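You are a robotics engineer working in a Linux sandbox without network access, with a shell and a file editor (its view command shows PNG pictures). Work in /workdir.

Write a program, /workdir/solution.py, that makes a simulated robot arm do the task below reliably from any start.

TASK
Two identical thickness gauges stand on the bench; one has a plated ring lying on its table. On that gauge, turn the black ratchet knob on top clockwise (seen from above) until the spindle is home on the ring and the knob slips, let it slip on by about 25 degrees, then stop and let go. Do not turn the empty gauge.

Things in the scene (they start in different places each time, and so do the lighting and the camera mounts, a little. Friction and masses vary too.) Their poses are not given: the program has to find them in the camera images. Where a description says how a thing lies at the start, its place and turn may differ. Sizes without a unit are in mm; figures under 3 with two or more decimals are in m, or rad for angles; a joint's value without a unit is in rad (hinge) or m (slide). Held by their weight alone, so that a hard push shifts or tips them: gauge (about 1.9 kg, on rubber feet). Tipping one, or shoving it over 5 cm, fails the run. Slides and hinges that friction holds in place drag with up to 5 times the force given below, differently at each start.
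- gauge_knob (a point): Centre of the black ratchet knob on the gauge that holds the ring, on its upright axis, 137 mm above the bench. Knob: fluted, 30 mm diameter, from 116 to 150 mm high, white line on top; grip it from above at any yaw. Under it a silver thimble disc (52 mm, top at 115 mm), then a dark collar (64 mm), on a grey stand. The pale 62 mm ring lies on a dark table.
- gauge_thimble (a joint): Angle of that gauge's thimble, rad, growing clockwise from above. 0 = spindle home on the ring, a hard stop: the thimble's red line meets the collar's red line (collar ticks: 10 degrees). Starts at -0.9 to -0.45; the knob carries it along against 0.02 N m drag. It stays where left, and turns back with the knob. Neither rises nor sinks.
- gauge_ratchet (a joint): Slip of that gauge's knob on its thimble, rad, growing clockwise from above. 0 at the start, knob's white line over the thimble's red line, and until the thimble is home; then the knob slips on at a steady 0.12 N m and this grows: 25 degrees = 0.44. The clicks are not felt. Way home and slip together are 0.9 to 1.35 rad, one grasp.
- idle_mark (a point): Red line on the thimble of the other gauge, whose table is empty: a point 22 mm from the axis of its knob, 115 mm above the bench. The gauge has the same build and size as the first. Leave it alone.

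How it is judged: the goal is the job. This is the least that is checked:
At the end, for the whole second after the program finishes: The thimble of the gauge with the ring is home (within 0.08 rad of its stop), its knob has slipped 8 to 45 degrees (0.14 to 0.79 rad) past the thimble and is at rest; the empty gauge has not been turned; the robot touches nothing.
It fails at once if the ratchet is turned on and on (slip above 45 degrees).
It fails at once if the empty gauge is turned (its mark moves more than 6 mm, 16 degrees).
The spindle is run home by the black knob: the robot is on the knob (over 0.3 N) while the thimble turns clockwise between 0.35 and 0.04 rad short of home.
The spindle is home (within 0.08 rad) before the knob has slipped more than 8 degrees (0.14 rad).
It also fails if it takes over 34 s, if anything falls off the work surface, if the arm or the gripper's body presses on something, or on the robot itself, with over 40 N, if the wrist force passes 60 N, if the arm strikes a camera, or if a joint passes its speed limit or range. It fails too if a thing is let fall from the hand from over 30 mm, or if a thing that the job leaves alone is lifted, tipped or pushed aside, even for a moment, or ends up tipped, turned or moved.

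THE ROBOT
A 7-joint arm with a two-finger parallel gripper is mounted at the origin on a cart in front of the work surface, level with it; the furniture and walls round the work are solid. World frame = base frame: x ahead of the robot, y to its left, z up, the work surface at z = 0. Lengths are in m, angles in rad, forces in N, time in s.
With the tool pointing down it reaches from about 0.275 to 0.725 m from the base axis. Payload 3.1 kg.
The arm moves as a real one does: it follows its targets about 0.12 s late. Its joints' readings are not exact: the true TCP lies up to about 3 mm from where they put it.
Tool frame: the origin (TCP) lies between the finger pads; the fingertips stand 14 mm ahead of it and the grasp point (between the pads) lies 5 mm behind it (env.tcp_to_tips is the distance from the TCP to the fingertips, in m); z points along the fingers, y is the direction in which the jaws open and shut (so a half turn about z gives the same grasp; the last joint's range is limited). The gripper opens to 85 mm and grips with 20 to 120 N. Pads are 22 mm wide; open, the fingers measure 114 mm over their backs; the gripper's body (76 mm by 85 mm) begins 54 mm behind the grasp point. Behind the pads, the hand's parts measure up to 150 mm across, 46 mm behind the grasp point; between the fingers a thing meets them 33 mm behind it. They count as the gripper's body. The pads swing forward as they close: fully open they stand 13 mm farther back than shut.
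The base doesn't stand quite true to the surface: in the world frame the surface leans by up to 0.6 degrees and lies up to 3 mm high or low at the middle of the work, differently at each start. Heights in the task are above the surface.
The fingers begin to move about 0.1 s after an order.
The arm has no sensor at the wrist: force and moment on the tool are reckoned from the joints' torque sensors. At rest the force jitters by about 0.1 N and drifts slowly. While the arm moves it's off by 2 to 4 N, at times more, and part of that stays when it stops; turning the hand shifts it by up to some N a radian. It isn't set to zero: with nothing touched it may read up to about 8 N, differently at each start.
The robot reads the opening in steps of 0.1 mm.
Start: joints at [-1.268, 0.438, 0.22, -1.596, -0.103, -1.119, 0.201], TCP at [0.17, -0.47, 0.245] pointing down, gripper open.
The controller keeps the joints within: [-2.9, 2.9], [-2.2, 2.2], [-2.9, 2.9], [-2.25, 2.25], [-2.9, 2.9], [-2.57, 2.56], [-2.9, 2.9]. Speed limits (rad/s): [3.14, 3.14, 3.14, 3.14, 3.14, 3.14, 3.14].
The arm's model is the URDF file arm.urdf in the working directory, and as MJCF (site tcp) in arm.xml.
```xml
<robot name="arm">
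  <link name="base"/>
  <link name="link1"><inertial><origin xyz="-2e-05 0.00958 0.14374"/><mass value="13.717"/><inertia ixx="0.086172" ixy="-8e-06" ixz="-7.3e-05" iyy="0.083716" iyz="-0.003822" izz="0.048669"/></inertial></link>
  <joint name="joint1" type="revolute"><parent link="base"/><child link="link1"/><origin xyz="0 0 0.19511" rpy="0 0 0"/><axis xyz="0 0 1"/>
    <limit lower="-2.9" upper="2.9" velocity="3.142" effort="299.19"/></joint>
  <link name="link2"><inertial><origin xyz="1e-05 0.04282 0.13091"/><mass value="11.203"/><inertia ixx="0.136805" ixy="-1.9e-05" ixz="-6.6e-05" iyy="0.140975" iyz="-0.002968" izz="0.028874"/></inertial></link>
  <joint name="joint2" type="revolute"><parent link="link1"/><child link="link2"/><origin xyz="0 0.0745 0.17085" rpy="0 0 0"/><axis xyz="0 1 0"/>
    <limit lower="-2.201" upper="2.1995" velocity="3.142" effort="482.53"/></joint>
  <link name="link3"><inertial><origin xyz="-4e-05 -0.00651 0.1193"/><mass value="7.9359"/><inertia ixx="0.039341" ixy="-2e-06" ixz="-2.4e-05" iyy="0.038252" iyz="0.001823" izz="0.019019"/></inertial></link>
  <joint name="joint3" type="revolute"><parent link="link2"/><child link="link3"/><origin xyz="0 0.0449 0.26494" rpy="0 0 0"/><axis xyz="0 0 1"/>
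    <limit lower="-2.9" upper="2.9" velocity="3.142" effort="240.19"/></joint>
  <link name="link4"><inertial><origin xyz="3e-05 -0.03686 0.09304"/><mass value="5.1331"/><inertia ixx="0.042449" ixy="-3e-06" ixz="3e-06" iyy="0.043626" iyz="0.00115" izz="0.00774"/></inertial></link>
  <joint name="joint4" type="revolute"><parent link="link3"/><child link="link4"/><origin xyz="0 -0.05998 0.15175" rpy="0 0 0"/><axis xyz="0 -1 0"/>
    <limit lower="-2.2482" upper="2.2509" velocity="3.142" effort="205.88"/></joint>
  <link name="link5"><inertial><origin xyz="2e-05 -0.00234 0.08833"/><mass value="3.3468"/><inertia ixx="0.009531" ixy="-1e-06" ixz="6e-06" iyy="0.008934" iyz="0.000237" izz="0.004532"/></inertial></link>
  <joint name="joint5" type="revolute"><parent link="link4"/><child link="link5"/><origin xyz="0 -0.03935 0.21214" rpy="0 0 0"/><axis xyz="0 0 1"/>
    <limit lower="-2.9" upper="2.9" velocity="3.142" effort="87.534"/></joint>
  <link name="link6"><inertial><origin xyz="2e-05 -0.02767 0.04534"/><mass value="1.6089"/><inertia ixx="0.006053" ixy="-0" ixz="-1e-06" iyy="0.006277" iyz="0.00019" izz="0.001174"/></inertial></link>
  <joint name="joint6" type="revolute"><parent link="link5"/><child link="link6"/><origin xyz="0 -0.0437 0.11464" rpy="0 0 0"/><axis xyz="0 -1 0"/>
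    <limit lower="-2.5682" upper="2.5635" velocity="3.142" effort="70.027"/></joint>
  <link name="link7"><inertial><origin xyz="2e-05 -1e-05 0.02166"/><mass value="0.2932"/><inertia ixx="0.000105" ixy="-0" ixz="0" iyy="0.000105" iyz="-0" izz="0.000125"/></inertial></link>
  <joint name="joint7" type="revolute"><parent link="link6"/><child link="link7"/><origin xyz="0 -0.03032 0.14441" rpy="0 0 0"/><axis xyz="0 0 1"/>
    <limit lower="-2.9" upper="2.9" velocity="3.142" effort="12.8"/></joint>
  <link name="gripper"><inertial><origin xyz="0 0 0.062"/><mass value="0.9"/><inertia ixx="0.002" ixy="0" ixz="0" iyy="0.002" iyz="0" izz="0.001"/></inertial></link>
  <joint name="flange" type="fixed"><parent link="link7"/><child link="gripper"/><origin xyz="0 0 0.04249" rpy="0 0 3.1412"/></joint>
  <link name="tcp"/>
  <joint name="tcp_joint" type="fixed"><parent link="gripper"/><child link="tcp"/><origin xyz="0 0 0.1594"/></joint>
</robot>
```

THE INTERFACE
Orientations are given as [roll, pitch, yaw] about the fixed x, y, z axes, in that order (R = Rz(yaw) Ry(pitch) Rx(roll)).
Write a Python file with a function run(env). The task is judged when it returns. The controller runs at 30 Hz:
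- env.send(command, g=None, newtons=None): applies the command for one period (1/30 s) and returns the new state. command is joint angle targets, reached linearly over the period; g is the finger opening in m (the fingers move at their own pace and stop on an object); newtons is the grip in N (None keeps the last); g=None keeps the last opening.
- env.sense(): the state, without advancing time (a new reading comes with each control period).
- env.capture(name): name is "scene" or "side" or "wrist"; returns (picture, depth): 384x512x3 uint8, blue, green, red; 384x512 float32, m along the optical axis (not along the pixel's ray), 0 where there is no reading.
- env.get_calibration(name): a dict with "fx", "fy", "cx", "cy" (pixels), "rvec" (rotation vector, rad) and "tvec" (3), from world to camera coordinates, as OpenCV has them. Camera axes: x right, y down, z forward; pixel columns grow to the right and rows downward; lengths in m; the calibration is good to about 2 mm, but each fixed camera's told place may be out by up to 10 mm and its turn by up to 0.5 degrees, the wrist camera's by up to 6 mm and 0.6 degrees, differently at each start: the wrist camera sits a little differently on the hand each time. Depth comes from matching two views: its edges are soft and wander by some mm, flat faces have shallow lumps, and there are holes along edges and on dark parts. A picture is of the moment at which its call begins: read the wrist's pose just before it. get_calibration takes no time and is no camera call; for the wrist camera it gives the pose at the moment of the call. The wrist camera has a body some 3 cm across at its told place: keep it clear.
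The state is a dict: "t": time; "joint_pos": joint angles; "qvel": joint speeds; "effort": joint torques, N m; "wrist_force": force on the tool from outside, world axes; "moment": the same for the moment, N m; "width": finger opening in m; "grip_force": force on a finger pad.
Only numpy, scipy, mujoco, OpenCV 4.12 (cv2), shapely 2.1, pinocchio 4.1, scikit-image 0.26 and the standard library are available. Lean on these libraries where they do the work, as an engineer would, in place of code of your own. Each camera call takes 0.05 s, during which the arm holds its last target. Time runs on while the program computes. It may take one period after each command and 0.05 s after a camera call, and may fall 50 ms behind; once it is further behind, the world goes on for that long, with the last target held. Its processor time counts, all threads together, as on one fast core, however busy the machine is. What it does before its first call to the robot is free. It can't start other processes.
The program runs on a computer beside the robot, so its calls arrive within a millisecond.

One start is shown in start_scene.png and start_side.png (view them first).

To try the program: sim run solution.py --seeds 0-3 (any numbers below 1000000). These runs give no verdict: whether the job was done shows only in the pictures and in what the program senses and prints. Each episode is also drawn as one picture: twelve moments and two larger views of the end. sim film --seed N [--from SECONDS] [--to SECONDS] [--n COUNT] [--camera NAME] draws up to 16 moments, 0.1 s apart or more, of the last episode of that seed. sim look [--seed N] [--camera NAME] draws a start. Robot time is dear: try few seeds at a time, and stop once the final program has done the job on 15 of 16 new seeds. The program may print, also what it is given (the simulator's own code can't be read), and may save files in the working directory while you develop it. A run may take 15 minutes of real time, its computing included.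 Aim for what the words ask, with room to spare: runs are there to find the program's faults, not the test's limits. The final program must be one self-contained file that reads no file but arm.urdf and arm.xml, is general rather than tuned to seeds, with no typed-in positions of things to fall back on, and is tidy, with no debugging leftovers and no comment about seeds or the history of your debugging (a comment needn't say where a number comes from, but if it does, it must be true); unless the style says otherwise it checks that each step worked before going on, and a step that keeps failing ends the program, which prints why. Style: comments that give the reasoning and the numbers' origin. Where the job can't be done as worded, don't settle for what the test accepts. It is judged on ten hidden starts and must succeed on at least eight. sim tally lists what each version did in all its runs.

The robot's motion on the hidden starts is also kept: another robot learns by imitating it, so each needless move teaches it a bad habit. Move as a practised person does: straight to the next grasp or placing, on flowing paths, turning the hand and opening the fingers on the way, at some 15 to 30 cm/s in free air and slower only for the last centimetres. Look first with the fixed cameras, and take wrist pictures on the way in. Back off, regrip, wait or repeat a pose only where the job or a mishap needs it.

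View /workdir/start_scene.png

View /workdir/start_side.png

```bash
cd /workdir; ls -la; cat arm.xml; sim --help; nproc
```

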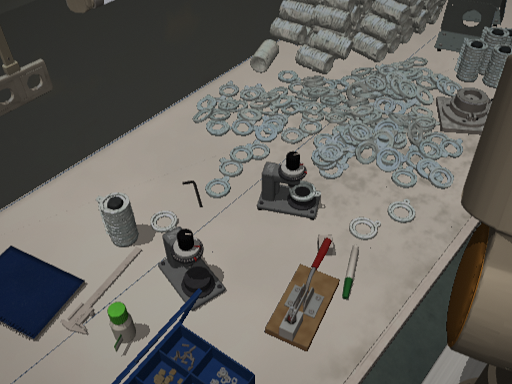

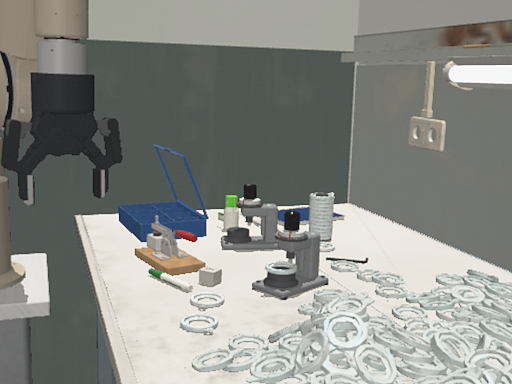

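```text
total 572
drwxr-xr-x  3 agent agent   4096 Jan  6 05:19 .
drwxr-xr-x 23 root  root    4096 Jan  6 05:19 ..
-rw-r--r--  1 agent agent   3505 Jan  1  1970 arm.urdf
-rw-r--r--  1 agent agent   2438 Jan  1  1970 arm.xml
drwxr-xr-x  2 agent agent   4096 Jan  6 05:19 pics
-rw-r--r--  1 agent agent 281446 Jan  1  1970 start_scene.png
-rw-r--r--  1 agent agent 278718 Jan  1  1970 start_side.png
<mujoco model="arm">
  <compiler angle="radian" eulerseq="XYZ"/>
  <worldbody>
    <body name="link1" pos="0 0 0.19511" euler="0 0 0">
      <joint name="joint1" axis="0 0 1" range="-2.9 2.9" armature="8.4"/>
      <inertial pos="-2e-05 0.00958 0.14374" mass="13.717" fullinertia="0.086172 0.083716 0.048669 -8e-06 -7.3e-05 -0.003822"/>
      <body name="link2" pos="0 0.0745 0.17085" euler="0 0 0">
        <joint name="joint2" axis="0 1 0" range="-2.201 2.1995" armature="14.5"/>
        <inertial pos="1e-05 0.04282 0.13091" mass="11.203" fullinertia="0.136805 0.140975 0.028874 -1.9e-05 -6.6e-05 -0.002968"/>
        <body name="link3" pos="0 0.0449 0.26494" euler="0 0 0">
          <joint name="joint3" axis="0 0 1" range="-2.9 2.9" armature="4.78"/>
          <inertial pos="-4e-05 -0.00651 0.1193" mass="7.9359" fullinertia="0.039341 0.038252 0.019019 -2e-06 -2.4e-05 0.001823"/>
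          <body name="link4" pos="0 -0.05998 0.15175" euler="0 0 0">
            <joint name="joint4" axis="0 -1 0" range="-2.2482 2.2509" armature="4.61"/>
            <inertial pos="3e-05 -0.03686 0.09304" mass="5.1331" fullinertia="0.042449 0.043626 0.00774 -3e-06 3e-06 0.00115"/>
            <body name="link5" pos="0 -0.03935 0.21214" euler="0 0 0">
              <joint name="joint5" axis="0 0 1" range="-2.9 2.9" armature="0.95"/>
              <inertial pos="2e-05 -0.00234 0.08833" mass="3.3468" fullinertia="0.009531 0.008934 0.004532 -1e-06 6e-06 0.000237"/>
              <body name="link6" pos="0 -0.0437 0.11464" euler="0 0 0">
                <joint name="joint6" axis="0 -1 0" range="-2.5682 2.5635" armature="0.617"/>
                <inertial pos="2e-05 -0.02767 0.04534" mass="1.6089" fullinertia="0.006053 0.006277 0.001174 -0 -1e-06 0.00019"/>
                <body name="link7" pos="0 -0.03032 0.14441" euler="0 0 0">
                  <joint name="joint7" axis="0 0 1" range="-2.9 2.9" armature="0.0614"/>
                  <inertial pos="2e-05 -1e-05 0.02166" mass="0.2932" fullinertia="0.000105 0.000105 0.000125 -0 0 -0"/>
                  <body name="gripper" pos="0 0 0.04249" euler="0 0 3.1412">
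                    <inertial pos="0 0 0.062" mass="0.9" diaginertia="0.002 0.002 0.001"/>
                    <site name="tcp" pos="0 0 0.1594"/>
                  </body>
                </body>
              </body>
            </body>
          </body>
        </body>
      </body>
    </body>
  </worldbody>
</mujoco>usage: sim [-h] {run,look,film,tally} ...

positional arguments:
  {run,look,film,tally}

options:
  -h, --help            show this help message and exit
4
```

```bash
cd /workdir; sim run -h; sim look -h; sim film -h; mkdir -p dev; cat > dev/grab.py <<'E'
import numpy as np, pickle, time, os
def run(env):
    d={}
    for n in ("scene","side","wrist"):
        c=env.get_calibration(n); d[n]=(c,)+tuple(env.capture(n))
    d['s']=env.sense()
    print(d['s'], env.tcp_to_tips, [a for a in dir(env) if a[0]!='_'])
    for n in ("scene","side","wrist"): print(d[n][0])
    k=len([f for f in os.listdir('/workdir/dev') if f.startswith('start')])
    pickle.dump(d,open('/workdir/dev/start%d_%d.pkl'%(k,int(abs(d['scene'][0]['tvec'][0])*1e6)),'wb'))
E
sim run dev/grab.py --seeds 0-5; ls dev pics
```

```text
usage: sim run [-h] [--seeds SEEDS] [--film] program

positional arguments:
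  program

options:
  -h, --help     show this help message and exit
  --seeds SEEDS
  --film
usage: sim look [-h] [--seed SEED] [--camera CAMERA]

options:
  -h, --help       show this help message and exit
  --seed SEED
  --camera CAMERA
usage: sim film [-h] [--seed SEED] [--from START] [--to STOP] [--n N]
                [--camera CAMERA]

options:
  -h, --help       show this help message and exit
  --seed SEED
  --from START
  --to STOP
  --n N
  --camera CAMERA
seed 0: ran (1.45 s)
  peaks (forces smoothed over 0.04 s; joint_speed as a share of its limit): {'wrist_N': 0.23, 'joint_speed': 0.0}
  printed:
    {'t': 0.15, 'joint_pos': array([-1.2676078 ,  0.43792913,  0.22056357, -1.60167   , -0.10169501,
           -1.11937783,  0.20130396]), 'qvel': array([-0.00330894, -0.00140852, -0.00150623, -0.00058648,  0.00044839,
           -0.00155188,  0.0007265 ]), 'effort': array([-1.44697727e+00, -8.84192974e+01, -4.11178587e+00,  2.16949401e+01,
           -2.45824380e+00,  1.00100402e-01,  5.54216789e-02]), 'wrist_force': array([ 1.39461532,  1.0641993 , -1.89747117]), 'moment': array([ 0.16698376, -0.15894538,  0.04753893]), 'grip_force': 0.0, 'width': 0.08542799999999999} 0.014 ['PlanningError', 'capture', 'get_calibration', 'send', 'sense', 'tcp_to_tips']
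    {'fx': 509.7852125344369, 'fy': 509.7852125344369, 'cx': 247.61160195717517, 'cy': 185.97217079488445, 'rvec': array([ 0.87898198, -2.52713683,  1.03060432]), 'tvec': array([0.38575615, 0.39249761, 0.82819013])}
    {'fx': 627.560949829817, 'fy': 627.560949829817, 'cx': 260.118324248639, 'cy': 188.91200023079628, 'rvec': array([ 1.70439267, -0.34117832,  0.2484646 ]), 'tvec': array([-0.55310314,  0.1976478 ,  1.20075995])}
    {'fx': 341.7583363094877, 'fy': 341.7583363094877, 'cx': 261.16614081878123, 'cy': 187.51916085816097, 'rvec': array([-0.52834206,  3.01297941,  0.44438841]), 'tvec': array([0.00056349, 0.43842931, 0.52105275])}
seed 1: ran (1.45 s)
  peaks (forces smoothed over 0.04 s; joint_speed as a share of its limit): {'wrist_N': 0.4, 'joint_speed': 0.0}
  printed:
    {'t': 0.15, 'joint_pos': array([-1.26769247,  0.44516176,  0.22054522, -1.60163456, -0.10171369,
           -1.11936221,  0.20130907]), 'qvel': array([-0.00625023, -0.00206662, -0.00444418,  0.00346458, -0.00311843,
            0.00179522,  0.00017237]), 'effort': array([ 9.49259472e-01, -6.24508113e+01, -2.85210168e+00,  2.02998922e+01,
           -1.57176663e+00, -3.66185077e-01, -2.89347971e-02]), 'wrist_force': array([-0.19230642, -2.09088137, -0.30916309]), 'moment': array([-0.0273512 ,  0.00895117, -0.0300964 ]), 'grip_force': 0.0, 'width': 0.08542799999999999} 0.014 ['PlanningError', 'capture', 'get_calibration', 'send', 'sense', 'tcp_to_tips']
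    {'fx': 509.7852125344369, 'fy': 509.7852125344369, 'cx': 247.61160195717517, 'cy': 185.97217079488445, 'rvec': array([ 0.96214754, -2.49429918,  1.03278433]), 'tvec': array([0.41780658, 0.41227683, 0.81691052])}
    {'fx': 627.560949829817, 'fy': 627.560949829817, 'cx': 260.118324248639, 'cy': 188.91200023079628, 'rvec': array([ 1.7500632 , -0.33462441,  0.24403376]), 'tvec': array([-0.56272336,  0.17366784,  1.2050581 ])}
    {'fx': 341.7583363094877, 'fy': 341.7583363094877, 'cx': 261.16614081878123, 'cy': 187.51916085816097, 'rvec': array([-0.52795476,  3.01052039,  0.45518051]), 'tvec': array([0.00068767, 0.43593541, 0.5202696 ])}
seed 2: ran (1.45 s)
  peaks (forces smoothed over 0.04 s; joint_speed as a share of its limit): {'wrist_N': 0.22, 'joint_speed': 0.0}
  printed:
    {'t': 0.15, 'joint_pos': array([-1.26757195,  0.43792057,  0.22057325, -1.60167872, -0.10168754,
           -1.11937965,  0.20129331]), 'qvel': array([-1.98534506e-03,  6.90441664e-05, -8.00407202e-04,  8.92493349e-04,
           -3.11893254e-06, -1.12523372e-03,  1.00769833e-04]), 'effort': array([-6.27402000e-01, -8.83578252e+01, -3.49438848e+00,  2.14809045e+01,
           -2.07623142e+00, -7.78451159e-02,  3.08989857e-02]), 'wrist_force': array([-0.2171477 , -0.22829562, -2.117851  ]), 'moment': array([ 0.05001632, -0.15559456,  0.0171729 ]), 'grip_force': 0.0, 'width': 0.08542799999999999} 0.014 ['PlanningError', 'capture', 'get_calibration', 'send', 'sense', 'tcp_to_tips']
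    {'fx': 509.7852125344369, 'fy': 509.7852125344369, 'cx': 247.61160195717517, 'cy': 185.97217079488445, 'rvec': array([ 0.94090572, -2.50482818,  1.02633984]), 'tvec': array([0.38072879, 0.4026196 , 0.82701408])}
    {'fx': 627.560949829817, 'fy': 627.560949829817, 'cx': 260.118324248639, 'cy': 188.91200023079628, 'rvec': array([ 1.70455902, -0.32105636,  0.24822008]), 'tvec': array([-0.56241199,  0.21000419,  1.19947961])}
    {'fx': 341.7583363094877, 'fy': 341.7583363094877, 'cx': 261.16614081878123, 'cy': 187.51916085816097, 'rvec': array([-0.52839994,  3.01297146,  0.44439391]), 'tvec': array([0.00056138, 0.43843267, 0.5210499 ])}
seed 3: ran (1.45 s)
  peaks (forces smoothed over 0.04 s; joint_speed as a share of its limit): {'wrist_N': 0.41, 'joint_speed': 0.0}
  printed:
    {'t': 0.15, 'joint_pos': array([-1.26749435,  0.44518259,  0.22067581, -1.60162777, -0.10168595,
           -1.11934534,  0.20129683]), 'qvel': array([-0.00518594, -0.0024948 , -0.00290377,  0.00221017, -0.00201585,
           -0.00049284,  0.00017684]), 'effort': array([-9.29483151e-01, -6.17256202e+01, -3.89437738e+00,  2.04317794e+01,
           -1.87450522e+00, -4.70327045e-02,  3.27648333e-02]), 'wrist_force': array([0.46422192, 0.43432308, 1.28117428]), 'moment': array([-0.02570934, -0.03258833,  0.02088723]), 'grip_force': 0.0, 'width': 0.08542799999999999} 0.014 ['PlanningError', 'capture', 'get_calibration', 'send', 'sense', 'tcp_to_tips']
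    {'fx': 509.7852125344369, 'fy': 509.7852125344369, 'cx': 247.61160195717517, 'cy': 185.97217079488445, 'rvec': array([ 0.97621795, -2.48393153,  1.04458452]), 'tvec': array([0.38826073, 0.41466388, 0.82381454])}
    {'fx': 627.560949829817, 'fy': 627.560949829817, 'cx': 260.118324248639, 'cy': 188.91200023079628, 'rvec': array([ 1.74022092, -0.29216418,  0.30104001]), 'tvec': array([-0.56760116,  0.14199924,  1.20228793])}
    {'fx': 341.7583363094877, 'fy': 341.7583363094877, 'cx': 261.16614081878123, 'cy': 187.51916085816097, 'rvec': array([-0.52840167,  3.01048186,  0.45519191]), 'tvec': array([0.00073335, 0.43595811, 0.52026121])}
seed 4: ran (1.45 s)
  peaks (forces smoothed over 0.04 s; joint_speed as a share of its limit): {'wrist_N': 0.22, 'joint_speed': 0.0}
  printed:
    {'t': 0.15, 'joint_pos': array([-1.26769505,  0.43791742,  0.22053368, -1.60165123, -0.10171797,
           -1.11937302,  0.20129256]), 'qvel': array([-0.00250356, -0.0007305 , -0.0011241 , -0.00034349, -0.00164336,
           -0.00121051, -0.00094493]), 'effort': array([  1.36947622, -87.96156647,  -1.90599235,  21.1501375 ,
            -1.02888536,   0.1139988 ,   0.12081411]), 'wrist_force': array([-2.51857656, -1.01056683, -0.52958399]), 'moment': array([-0.17116705,  0.36360515,  0.13160344]), 'grip_force': 0.0, 'width': 0.08542799999999999} 0.014 ['PlanningError', 'capture', 'get_calibration', 'send', 'sense', 'tcp_to_tips']
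    {'fx': 509.7852125344369, 'fy': 509.7852125344369, 'cx': 247.61160195717517, 'cy': 185.97217079488445, 'rvec': array([ 0.95262818, -2.51680786,  1.04107008]), 'tvec': array([0.3988316 , 0.41711887, 0.85460362])}
    {'fx': 627.560949829817, 'fy': 627.560949829817, 'cx': 260.118324248639, 'cy': 188.91200023079628, 'rvec': array([ 1.73129013, -0.31445906,  0.28317933]), 'tvec': array([-0.57547607,  0.18833254,  1.19659609])}
    {'fx': 341.7583363094877, 'fy': 341.7583363094877, 'cx': 261.16614081878123, 'cy': 187.51916085816097, 'rvec': array([-0.52813859,  3.01301768,  0.44434676]), 'tvec': array([0.00054208, 0.43844328, 0.52104982])}
seed 5: ran (1.45 s)
  peaks (forces smoothed over 0.04 s; joint_speed as a share of its limit): {'wrist_N': 0.22, 'joint_speed': 0.0}
  printed:
    {'t': 0.15, 'joint_pos': array([-1.26757077,  0.43793366,  0.22056458, -1.60168292, -0.10169282,
           -1.11939607,  0.20130288]), 'qvel': array([-2.11568533e-03, -4.53461208e-04, -4.33479144e-04, -1.25790431e-03,
           -8.28878080e-05, -8.94007568e-04, -1.12356288e-03]), 'effort': array([  0.12242938, -87.00072216,  -2.83043911,  20.39046718,
            -1.40047437,  -0.51421636,  -0.10046028]), 'wrist_force': array([-0.40567095, -1.37359184, -0.40911845]), 'moment': array([-0.475885  ,  0.1587263 , -0.09672926]), 'grip_force': 0.0, 'width': 0.08542799999999999} 0.014 ['PlanningError', 'capture', 'get_calibration', 'send', 'sense', 'tcp_to_tips']
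    {'fx': 509.7852125344369, 'fy': 509.7852125344369, 'cx': 247.61160195717517, 'cy': 185.97217079488445, 'rvec': array([ 0.9398078 , -2.46771523,  1.06061466]), 'tvec': array([0.41770901, 0.42542043, 0.81112728])}
    {'fx': 627.560949829817, 'fy': 627.560949829817, 'cx': 260.118324248639, 'cy': 188.91200023079628, 'rvec': array([ 1.71128085, -0.30930041,  0.22764224]), 'tvec': array([-0.54317293,  0.19444623,  1.21744558])}
    {'fx': 341.7583363094877, 'fy': 341.7583363094877, 'cx': 261.16614081878123, 'cy': 187.51916085816097, 'rvec': array([-0.52837438,  3.0129661 ,  0.44440998]), 'tvec': array([0.00056095, 0.43842217, 0.5210527 ])}
6 run
dev:
grab.py
start0_417806.pkl
start1_388260.pkl
start2_380728.pkl
start3_385756.pkl
start4_417709.pkl
start5_398831.pkl

pics:
```

```bash
cd /workdir; cat > dev/v.py <<'E'
import pickle,glob,cv2,numpy as np
fs=sorted(glob.glob('dev/start*.pkl'))
D=[pickle.load(open(f,'rb')) for f in fs]
for n in('scene','side'):
    ims=[d[n][1] for d in D]
    cv2.imwrite(f'dev/{n}.png',np.vstack([np.hstack(ims[:3]),np.hstack(ims[3:])]))
def hm(c,dep):
    v,u=np.mgrid[:384,:512]
    P=np.stack([(u-c['cx'])/c['fx']*dep,(v-c['cy'])/c['fy']*dep,dep],-1)
    R=cv2.Rodrigues(c['rvec'])[0]; print(-R.T@c['tvec'],R[2])
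    W=(P-c['tvec'])@R
    o=cv2.applyColorMap(np.clip((W[...,2]+.02)/.2*255,0,255).astype('u1'),cv2.COLORMAP_TURBO);o[dep==0]=0
    return o
d=D[0]
cv2.imwrite('dev/d.png',np.vstack([np.hstack([d[n][1] for n in('scene','side','wrist')]),np.hstack([hm(d[n][0],d[n][2]) for n in('scene','side','wrist')])]))
import mujoco
m=mujoco.MjModel.from_xml_path('arm.xml');x=mujoco.MjData(m);x.qpos[:]=d['s']['joint_pos'];mujoco.mj_forward(m,x)
Rt=x.site_xmat[0].reshape(3,3);p=x.site_xpos[0];print(p,Rt)
c=d['wrist'][0];R=cv2.Rodrigues(c['rvec'])[0]
print(Rt.T@(-R.T@c['tvec']-p),Rt.T@R.T)
E
python3 dev/v.py
```

View /workdir/dev/scene.png

View /workdir/dev/side.png

View /workdir/dev/d.png

```text
[0.11818071 0.49256872 0.86907232] [ 0.47422254 -0.52405534 -0.70744539]
[ 0.12825817 -1.27258607  0.403804  ] [ 0.34311239  0.91707885 -0.20307699]
[ 0.1945905  -0.53601689  0.36815899] [-0.10037274  0.2780343  -0.95531264]
[ 0.16914688 -0.46649565  0.23982697] [[ 3.40565269e-01 -9.40213254e-01 -3.78620523e-03]
 [-9.40126805e-01 -3.40585396e-01  1.27741208e-02]
 [-1.32999239e-02 -7.90908854e-04 -9.99911239e-01]]
[ 0.07231719 -0.000346   -0.12930504] [[-3.71897016e-04 -9.59159546e-01 -2.82865386e-01]
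 [ 9.99999773e-01 -5.15405547e-04  4.32924016e-04]
 [-5.61033592e-04 -2.82865161e-01  9.59159521e-01]]
```

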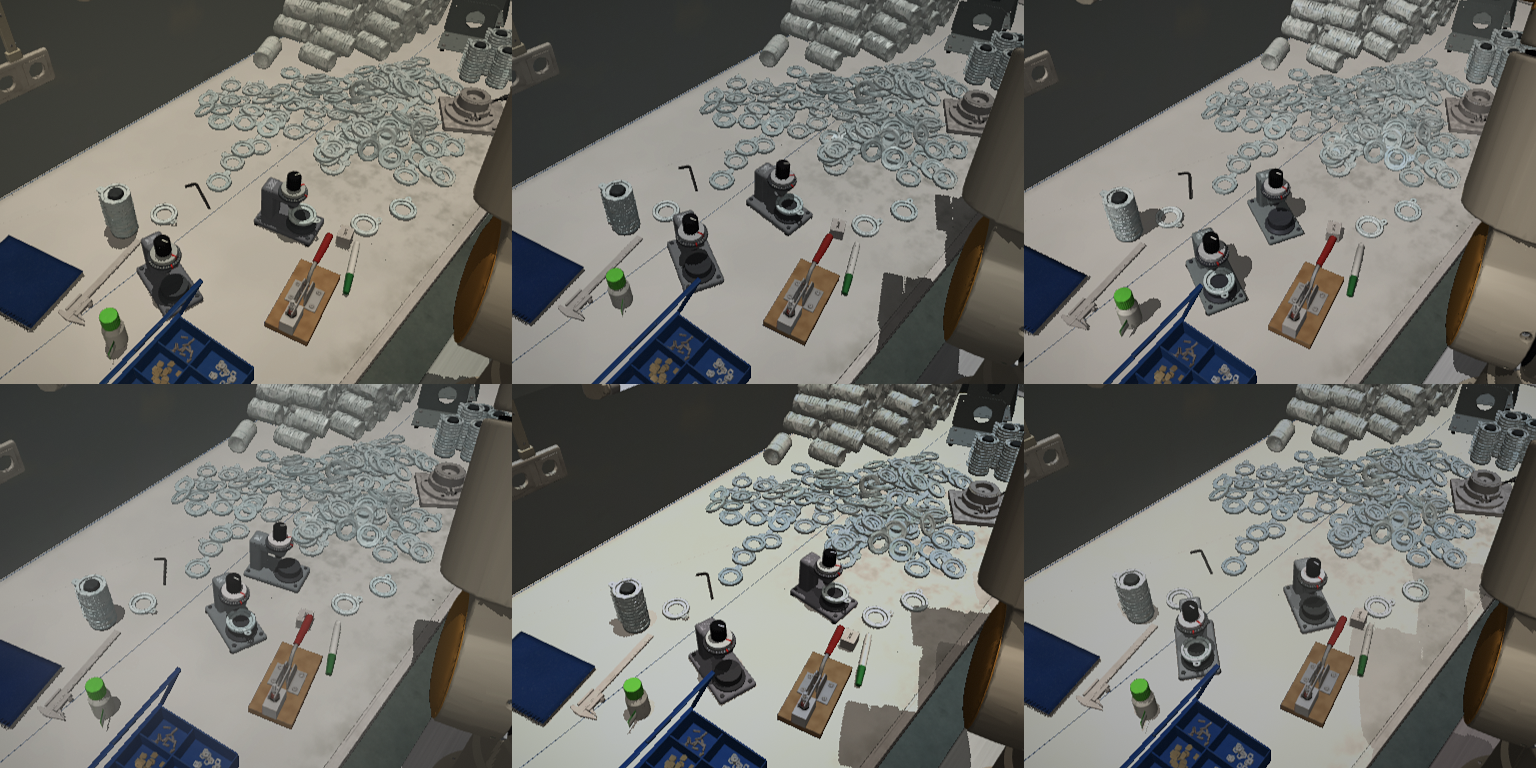

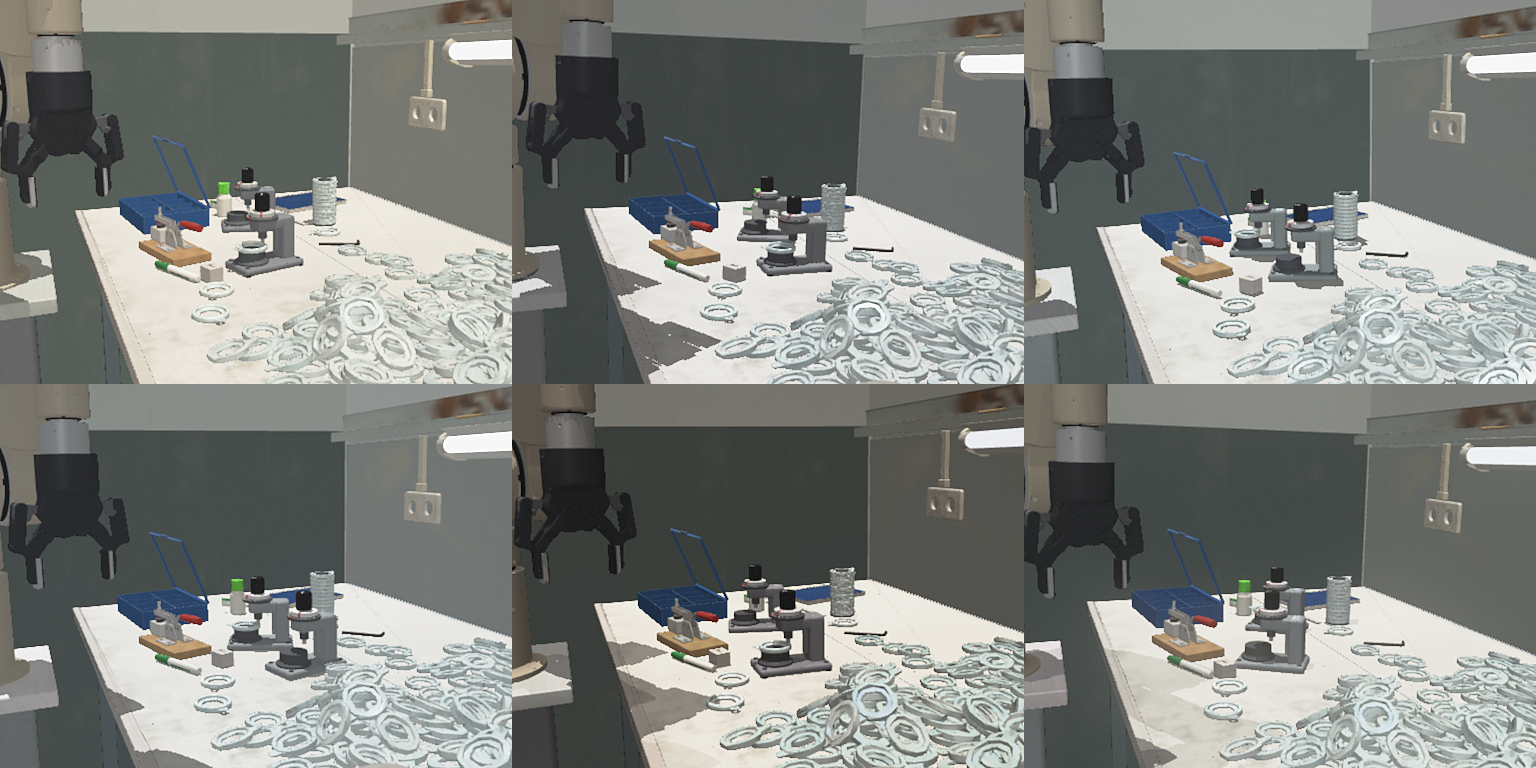

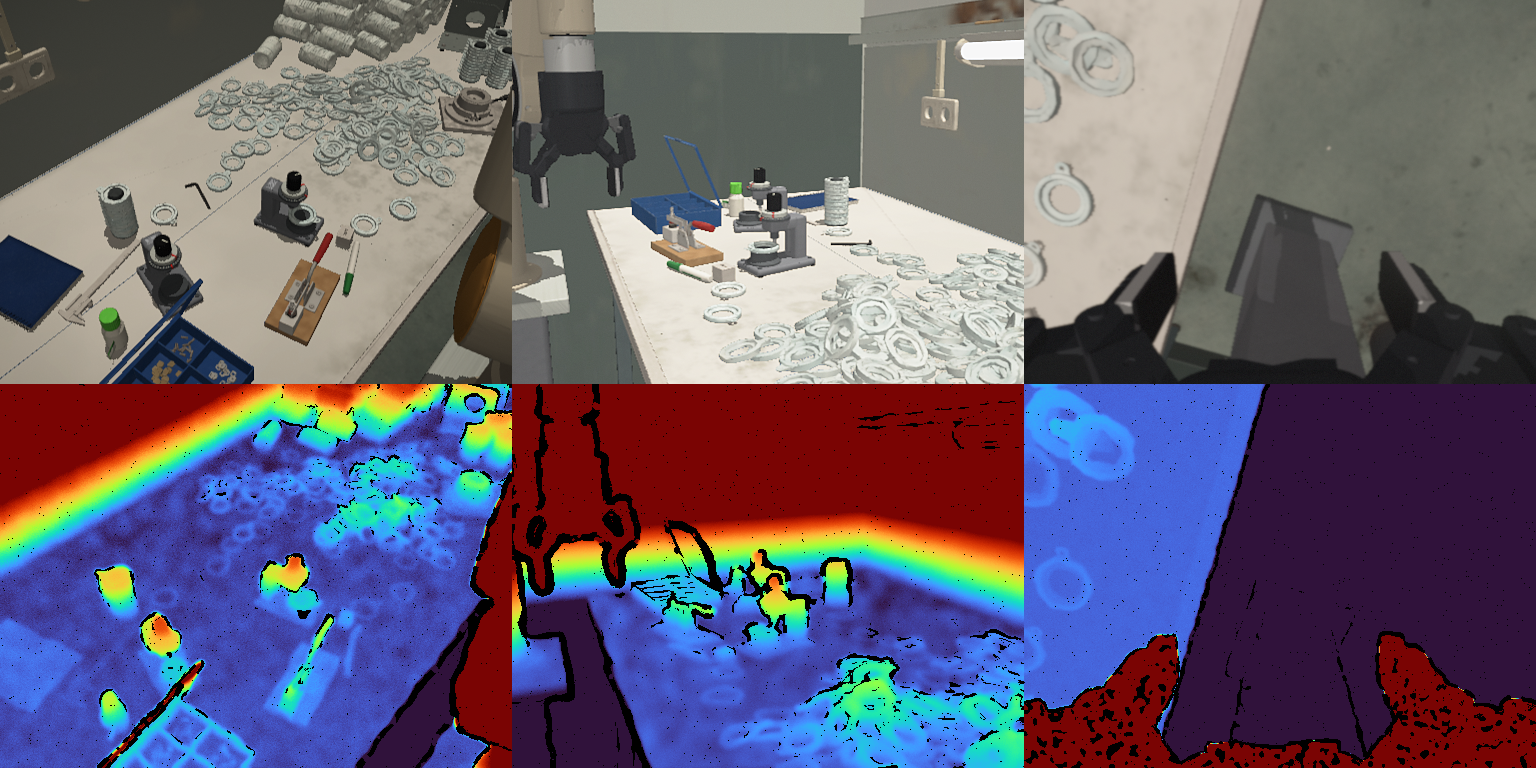

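```bash
cd /workdir; cat > dev/v2.py <<'E'
import pickle,glob,cv2,numpy as np
from scipy import ndimage as ni
fs=sorted(glob.glob('dev/start*.pkl'))
D=[pickle.load(open(f,'rb')) for f in fs]
def cloud(c,dep):
    v,u=np.mgrid[:384,:512]
    P=np.stack([(u-c['cx'])/c['fx']*dep,(v-c['cy'])/c['fy']*dep,dep],-1)
    R=cv2.Rodrigues(c['rvec'])[0]
    return (P-c['tvec'])@R
rows=[]
for d in D:
    row=[]
    for n in('scene','side'):
        c,im,dep=d[n];W=cloud(c,dep)
        m=(dep>0)&(W[...,2]>.115)&(W[...,2]<.165)&(im.max(2)<45)&(W[...,0]>.25)&(W[...,0]<.75)&(abs(W[...,1])<.45)
        l,k=ni.label(m)
        for i in range(1,k+1):
            s=l==i
            if s.sum()>40:
                print(n,s.sum(),np.median(W[s],0).round(3),np.ptp(W[s],axis=0).round(3),np.median(im[s],0))
                v,u=np.argwhere(s).mean(0).astype(int)
                if n=='scene' and len(row)<2 and 50<u<400 and v<300: row.append(cv2.resize(im[v-20:v+70,u-45:u+45],None,fx=4,fy=4,interpolation=cv2.INTER_CUBIC))
    print()
    rows.append(np.hstack(row))
cv2.imwrite('dev/z.png',np.vstack([np.hstack(rows[i:i+2]) for i in(0,2,4)]))
c,im,dep=D[0]['scene'];W=cloud(c,dep)
o=np.zeros((700,500,3),'u1');m=dep>0
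P=W[m];P=P[np.argsort(P[:,2])];P=P[(P[:,0]>0)&(P[:,0]<1)&(abs(P[:,1])<.69)]
col=cv2.applyColorMap(np.clip(P[:,2]/.3*255,0,255).astype('u1')[:,None],cv2.COLORMAP_TURBO)[:,0]
o[((.7-P[:,1])*500).astype(int),(P[:,0]*500).astype(int)]=col
cv2.imwrite('dev/top.png',o)
E
python3 dev/v2.py
```

View /workdir/dev/z.png

View /workdir/dev/top.png

```text
scene 189 [ 0.55  -0.126  0.131] [0.041 0.046 0.031] [7. 7. 7.]
scene 259 [0.621 0.169 0.137] [0.032 0.034 0.034] [8. 8. 8.]
side 75 [0.629 0.158 0.127] [0.029 0.111 0.022] [35. 35. 35.]
side 128 [ 0.554 -0.146  0.128] [0.033 0.056 0.026] [36. 35. 35.]

scene 168 [ 0.584 -0.133  0.134] [0.048 0.05  0.039] [7. 6. 6.]
scene 172 [0.611 0.101 0.146] [0.039 0.044 0.04 ] [12. 10. 10.]
side 58 [0.622 0.094 0.124] [0.028 0.05  0.018] [33. 31. 33.]
side 87 [ 0.594 -0.152  0.123] [0.032 0.054 0.017] [33. 31. 32.]

scene 142 [ 0.588 -0.102  0.129] [0.026 0.032 0.026] [8. 8. 8.]
scene 228 [0.563 0.108 0.134] [0.031 0.034 0.03 ] [8. 7. 8.]

scene 139 [ 0.582 -0.222  0.131] [0.03  0.046 0.035] [31. 31. 31.]
scene 113 [ 0.566 -0.045  0.147] [0.044 0.05  0.038] [35. 36. 36.]
side 134 [ 0.567 -0.053  0.128] [0.034 0.08  0.03 ] [33. 32. 32.]
side 217 [ 0.591 -0.239  0.129] [0.041 0.066 0.027] [33. 32. 32.]

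scene 170 [ 0.546 -0.203  0.136] [0.04  0.051 0.039] [6. 5. 6.]
scene 257 [0.576 0.098 0.141] [0.035 0.042 0.037] [8. 7. 8.]
side 85 [0.564 0.084 0.138] [0.025 0.047 0.03 ] [25. 24. 25.]
side 150 [ 0.531 -0.225  0.131] [0.031 0.065 0.03 ] [25. 24. 25.]

scene 167 [ 0.53  -0.126  0.141] [0.04  0.043 0.033] [31. 33. 33.]
scene 247 [0.632 0.122 0.143] [0.049 0.033 0.038] [32. 33. 33.]
side 72 [0.635 0.107 0.133] [0.02  0.057 0.025] [40.5 41.  40.5]
```

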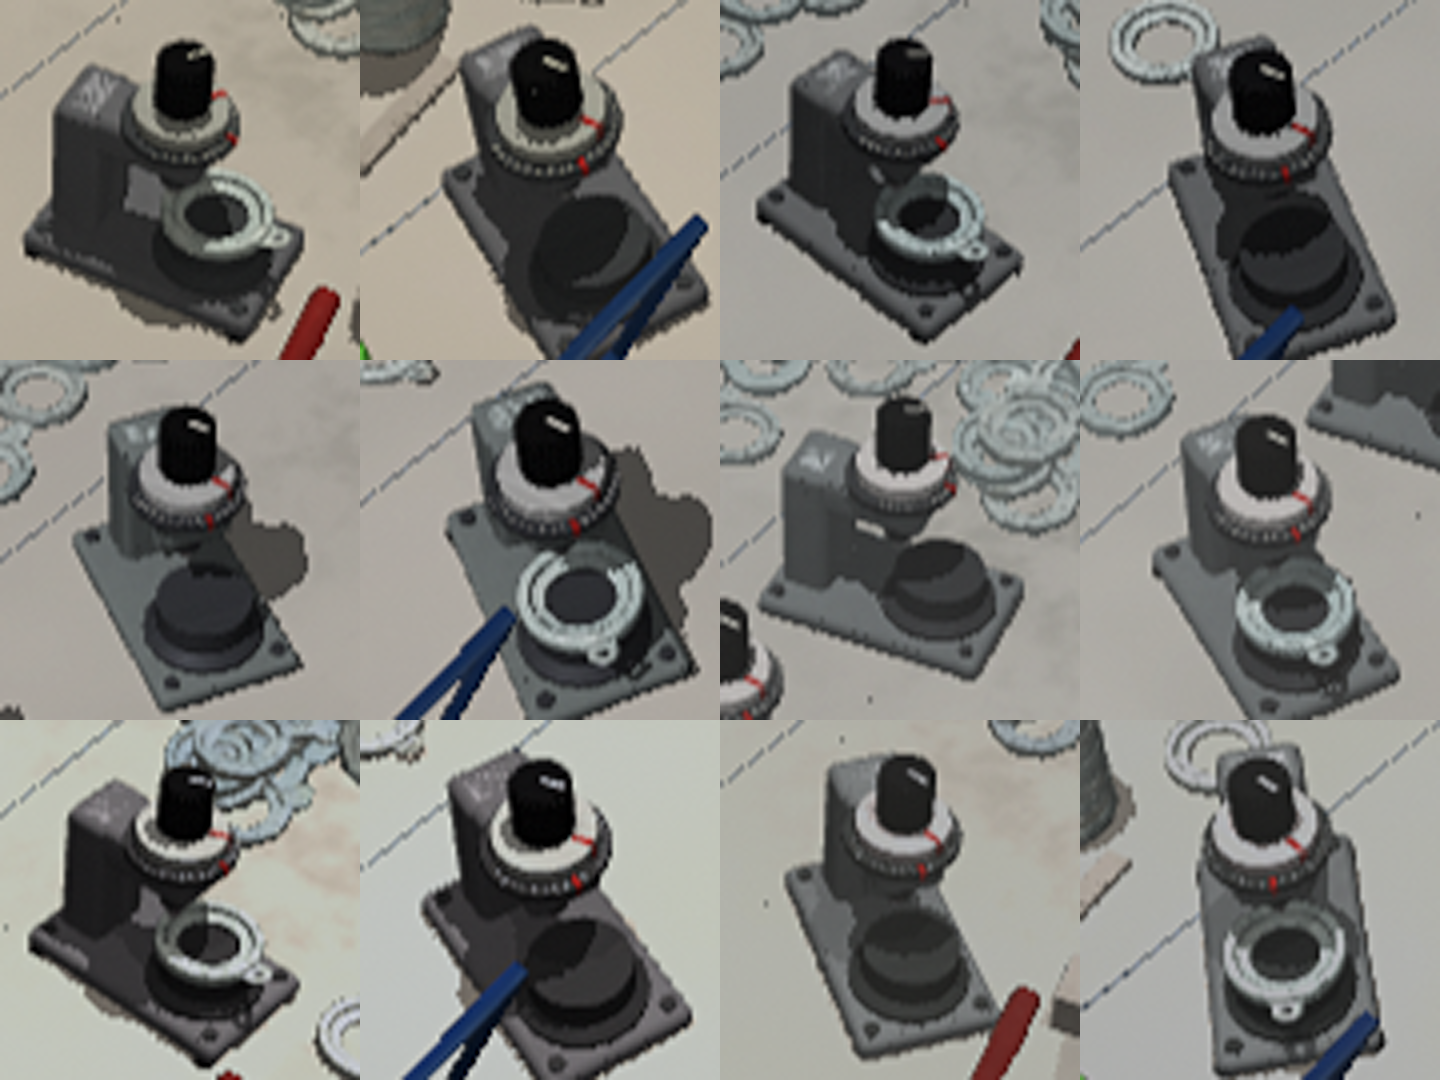

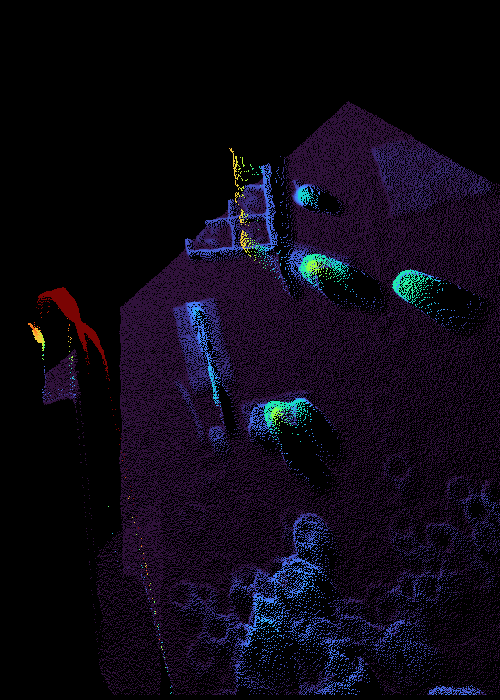

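```bash
cd /workdir; cat > dev/explore.py <<'E'
import numpy as np, pickle, os, cv2, mujoco
from scipy import ndimage as ni
from scipy.spatial.transform import Rotation as Ro
m=mujoco.MjModel.from_xml_path('arm.xml');x=mujoco.MjData(m)
def fk(q):
    x.qpos[:]=q;mujoco.mj_kinematics(m,x);mujoco.mj_comPos(m,x)
    return x.site_xpos[0].copy(),x.site_xmat[0].reshape(3,3).copy()
def ik(q,p,yaw):
    R=Ro.from_euler('xyz',[np.pi,0,yaw]).as_matrix();q=q.copy();J=np.zeros((6,7))
    for _ in range(4):
        a,B=fk(q);mujoco.mj_jacSite(m,x,J[:3],J[3:],0)
        e=np.r_[p-a,Ro.from_matrix(R@B.T).as_rotvec()]
        k=[0,1,3,4,5,6];q[k]+=np.linalg.solve(J[:,k],e)
    return q
def cloud(c,dep):
    v,u=np.mgrid[:384,:512]
    P=np.stack([(u-c['cx'])/c['fx']*dep,(v-c['cy'])/c['fy']*dep,dep],-1)
    return (P-c['tvec'])@cv2.Rodrigues(c['rvec'])[0]
def run(env):
    L={'caps':[],'log':[]}
    def cap(n):
        c=env.get_calibration(n);s=env.sense();L['caps'].append((n,c,*env.capture(n),s));return L['caps'][-1]
    _,c,im,dep,s=cap('scene');cap('side');cap('wrist');W=cloud(c,dep)
    mk=(dep>0)&(W[...,2]>.115)&(W[...,2]<.165)&(im.max(2)<45)&(W[...,0]>.45)&(W[...,0]<.7)&(abs(W[...,1])<.3)
    l,k=ni.label(mk);K=[np.median(W[l==i],0) for i in range(1,k+1) if (l==i).sum()>80]
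    sc=[((np.linalg.norm(W[...,:2]-k[:2]+[.03,0],axis=2)<.03)&(W[...,2]>.03)&(W[...,2]<.06)&(im.min(2)>120)).sum() for k in K]
    print(K,sc);k=K[np.argmax(sc)]
    q=s['joint_pos'].copy();p,R=fk(q);st=[q,np.r_[p,np.arctan2(R[1,0],R[0,0])]]
    def go(t,T,g=None,caps=()):
        a=st[1];n=int(T*30)
        for i in range(1,n+1):
            u=i/n;u=u**3*(10-15*u+6*u*u);w=a+(t-a)*u
            st[0]=ik(st[0],w[:3],w[3]);L['log'].append((st[0],env.send(st[0],g)))
            if i in caps:cap('wrist')
        st[1]=t
    t=np.r_[k[:2],.25,-.8]
    go(t,3.3,caps=(40,66,75,85));go(t,1);cap('wrist')
    t=np.r_[k[:2],.19,-.8];go(t,.8,.055,caps=(12,));go(t,.6);cap('wrist')
    t=np.r_[k[:2],.19,-1.9];go(t,1.2);go(t,.5);cap('wrist')
    t=np.r_[k[:2],.19,0.3];go(t,1.6);go(t,.5);cap('wrist')
    pickle.dump(L,open('/workdir/dev/ex_%d.pkl'%int(abs(c['tvec'][0])*1e6),'wb'))
E
sim run dev/explore.py --seeds 0-2
cat > dev/v3.py <<'E'
import pickle,glob,cv2,numpy as np
for j,f in enumerate(sorted(glob.glob('dev/ex_*.pkl'))):
    L=pickle.load(open(f,'rb'));ims=[c[2] for c in L['caps'][4:]]+[L['caps'][3][2]]
    cv2.imwrite(f'dev/w{j}.png',np.vstack([np.hstack(ims[i:i+3]) for i in(0,3,6)]))
    for q,s in L['log'][::12]:
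        if j==0:print(round(s['t'],2),((s['joint_pos']-q)*1e3).round(1),s['wrist_force'].round(1),s['moment'].round(2),round(s['width'],4))
    print(q)
E
python3 dev/v3.py
```

View /workdir/dev/w0.png

```text
seed 0: ran (11.4 s)
  peaks (forces smoothed over 0.04 s; joint_speed as a share of its limit): {'wrist_N': 3.06, 'joint_speed': 0.81}
  printed:
    [array([ 0.58149875, -0.22144062,  0.1322576 ]), array([ 0.5661128 , -0.04400675,  0.14656951])] [np.int64(0), np.int64(115)]
seed 1: ran (11.4 s)
  peaks (forces smoothed over 0.04 s; joint_speed as a share of its limit): {'wrist_N': 2.79, 'joint_speed': 0.81}
  printed:
    [array([ 0.54966711, -0.12579424,  0.13013139]), array([0.62171509, 0.16912244, 0.13690077])] [np.int64(85), np.int64(0)]
seed 2: ran (11.4 s)
  peaks (forces smoothed over 0.04 s; joint_speed as a share of its limit): {'wrist_N': 3.52, 'joint_speed': 0.81}
  printed:
    [array([ 0.58832474, -0.10062615,  0.12863019]), array([0.56329226, 0.10776634, 0.13449003])] [np.int64(0), np.int64(192)]
seed 0 drawn, picture: /workdir/pics/film_9_0.png
seed 1 drawn, picture: /workdir/pics/film_9_1.png
seed 2 drawn, picture: /workdir/pics/film_9_2.png
3 run
0.18 [-0.3  4.6 -0.1  8.   1.  -9.5 -1.4] [-0.3 -0.4 -2. ] [ 0.05 -0.14  0.02] 0.0854
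0.58 [-14.5   9.   -0.2  13.9  -2.1  -6.   -7.8] [-0.2 -0.7 -1.8] [ 0.04 -0.11  0.03] 0.0854
0.98 [-42.4  23.4  -0.3  36.3  -5.7 -13.3 -28.4] [-0.3 -1.  -1.2] [ 0.03 -0.06  0.05] 0.0854
1.38 [-86.   21.   -0.4  31.6  -6.1  -9.9 -61.2] [ 0.6 -0.4 -2.5] [ 0.04 -0.1   0.02] 0.0854
1.83 [-111.3   -9.1   -0.   -10.8    0.5    4.5  -82.6] [ 0.5 -1.3 -3. ] [ 0.14 -0.22  0.08] 0.0854
2.23 [-85.6 -47.1   0.1 -63.4  12.9  26.5 -62.1] [-1.1  0.7 -2.1] [ 0.07 -0.16 -0.08] 0.0854
2.68 [-46.6 -49.4   0.8 -75.7  12.7  34.  -27. ] [-0.3 -0.1 -0.8] [ 0.12 -0.05  0.05] 0.0854
3.13 [-17.  -29.5   0.9 -47.2   8.9  24.4  -7.8] [ 0.4 -0.2 -1.9] [ 0.12 -0.11  0.03] 0.0854
3.58 [-1.6 -3.   1.  -5.5  1.4  3.2 -0.6] [ 0.9 -0.9 -1. ] [ 0.1  -0.01  0.11] 0.0854
3.98 [-0.4 -0.4  0.8 -0.4  0.2  0.2  0. ] [ 0.6 -1.  -0.7] [ 0.08 -0.    0.09] 0.0854
4.38 [-0.3 -0.   0.1 -0.1  0.   0.   0. ] [ 0.8 -0.9 -0.4] [0.06 0.03 0.1 ] 0.0854
4.83 [ 0.6 -1.7  0.1  4.   0.6 -5.5 -0.5] [ 1.1 -0.5 -0.1] [0.03 0.05 0.08] 0.082
5.28 [  3.3 -12.3  -0.   21.4   4.6 -34.6  -3.8] [-0.5 -0.3 -0.6] [ 0.08 -0.09 -0.01] 0.055
5.68 [ 1.7  0.2  0.1  0.9 -0.1 -0.9 -0.1] [-0.5 -0.1 -1.2] [ 0.06 -0.1  -0.03] 0.055
6.08 [ 0.1  0.3 -0.3 -0.1 -0.1 -0.1  0. ] [-0.7  0.3 -1.1] [ 0.04 -0.07 -0.05] 0.055
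6.53 [ -0.    0.3  -0.3  -0.   -0.1  -0.1 -88.9] [-0.7 -0.4 -1.4] [ 0.08 -0.1  -0.01] 0.055
6.93 [-0.000e+00  3.000e-01 -3.000e-01 -0.000e+00 -1.000e-01 -1.000e-01
 -1.889e+02] [-0.5 -0.2 -2. ] [ 0.02 -0.16  0.01] 0.055
7.33 [  0.    0.3  -0.3  -0.   -0.1  -0.1 -38.3] [-1.8 -0.5 -2.1] [-0.04 -0.2   0.09] 0.055
7.73 [ 0.   0.3 -0.3 -0.  -0.1 -0.1 -0. ] [-1.5 -0.3 -2.1] [-0.05 -0.19  0.07] 0.055
8.18 [-0.   0.3 -0.3 -0.  -0.1 -0.1 42.3] [-1.6 -0.4 -2.1] [-0.05 -0.2   0.06] 0.055
8.58 [ 0.000e+00  3.000e-01 -3.000e-01 -0.000e+00 -1.000e-01 -1.000e-01
  2.416e+02] [-0.9 -1.  -3.2] [ 0.05 -0.26  0.07] 0.055
8.98 [-0.000e+00  3.000e-01 -3.000e-01 -0.000e+00 -1.000e-01 -1.000e-01
  2.721e+02] [ 0.4  0.6 -1.7] [ 0.08 -0.04  0.01] 0.055
9.38 [-0.   0.3 -0.3 -0.  -0.1 -0.1 82.9] [-1.4  1.5 -1.6] [ 0.07 -0.03 -0.08] 0.055
9.78 [ 0.   0.3 -0.3 -0.  -0.1 -0.1  0.9] [-1.4  0.6 -1. ] [ 0.06 -0.03 -0.08] 0.055
[ 0.15235175  0.65702277  0.22059592 -1.39442113 -0.15002555 -1.10651242
  0.09605777]
[-0.11519849  0.64438063  0.22058759 -1.41866062 -0.14841762 -1.09480705
 -0.1690148 ]
[-0.26319731  0.63570962  0.22055547 -1.43521775 -0.14728004 -1.08683457
 -0.31540122]
```

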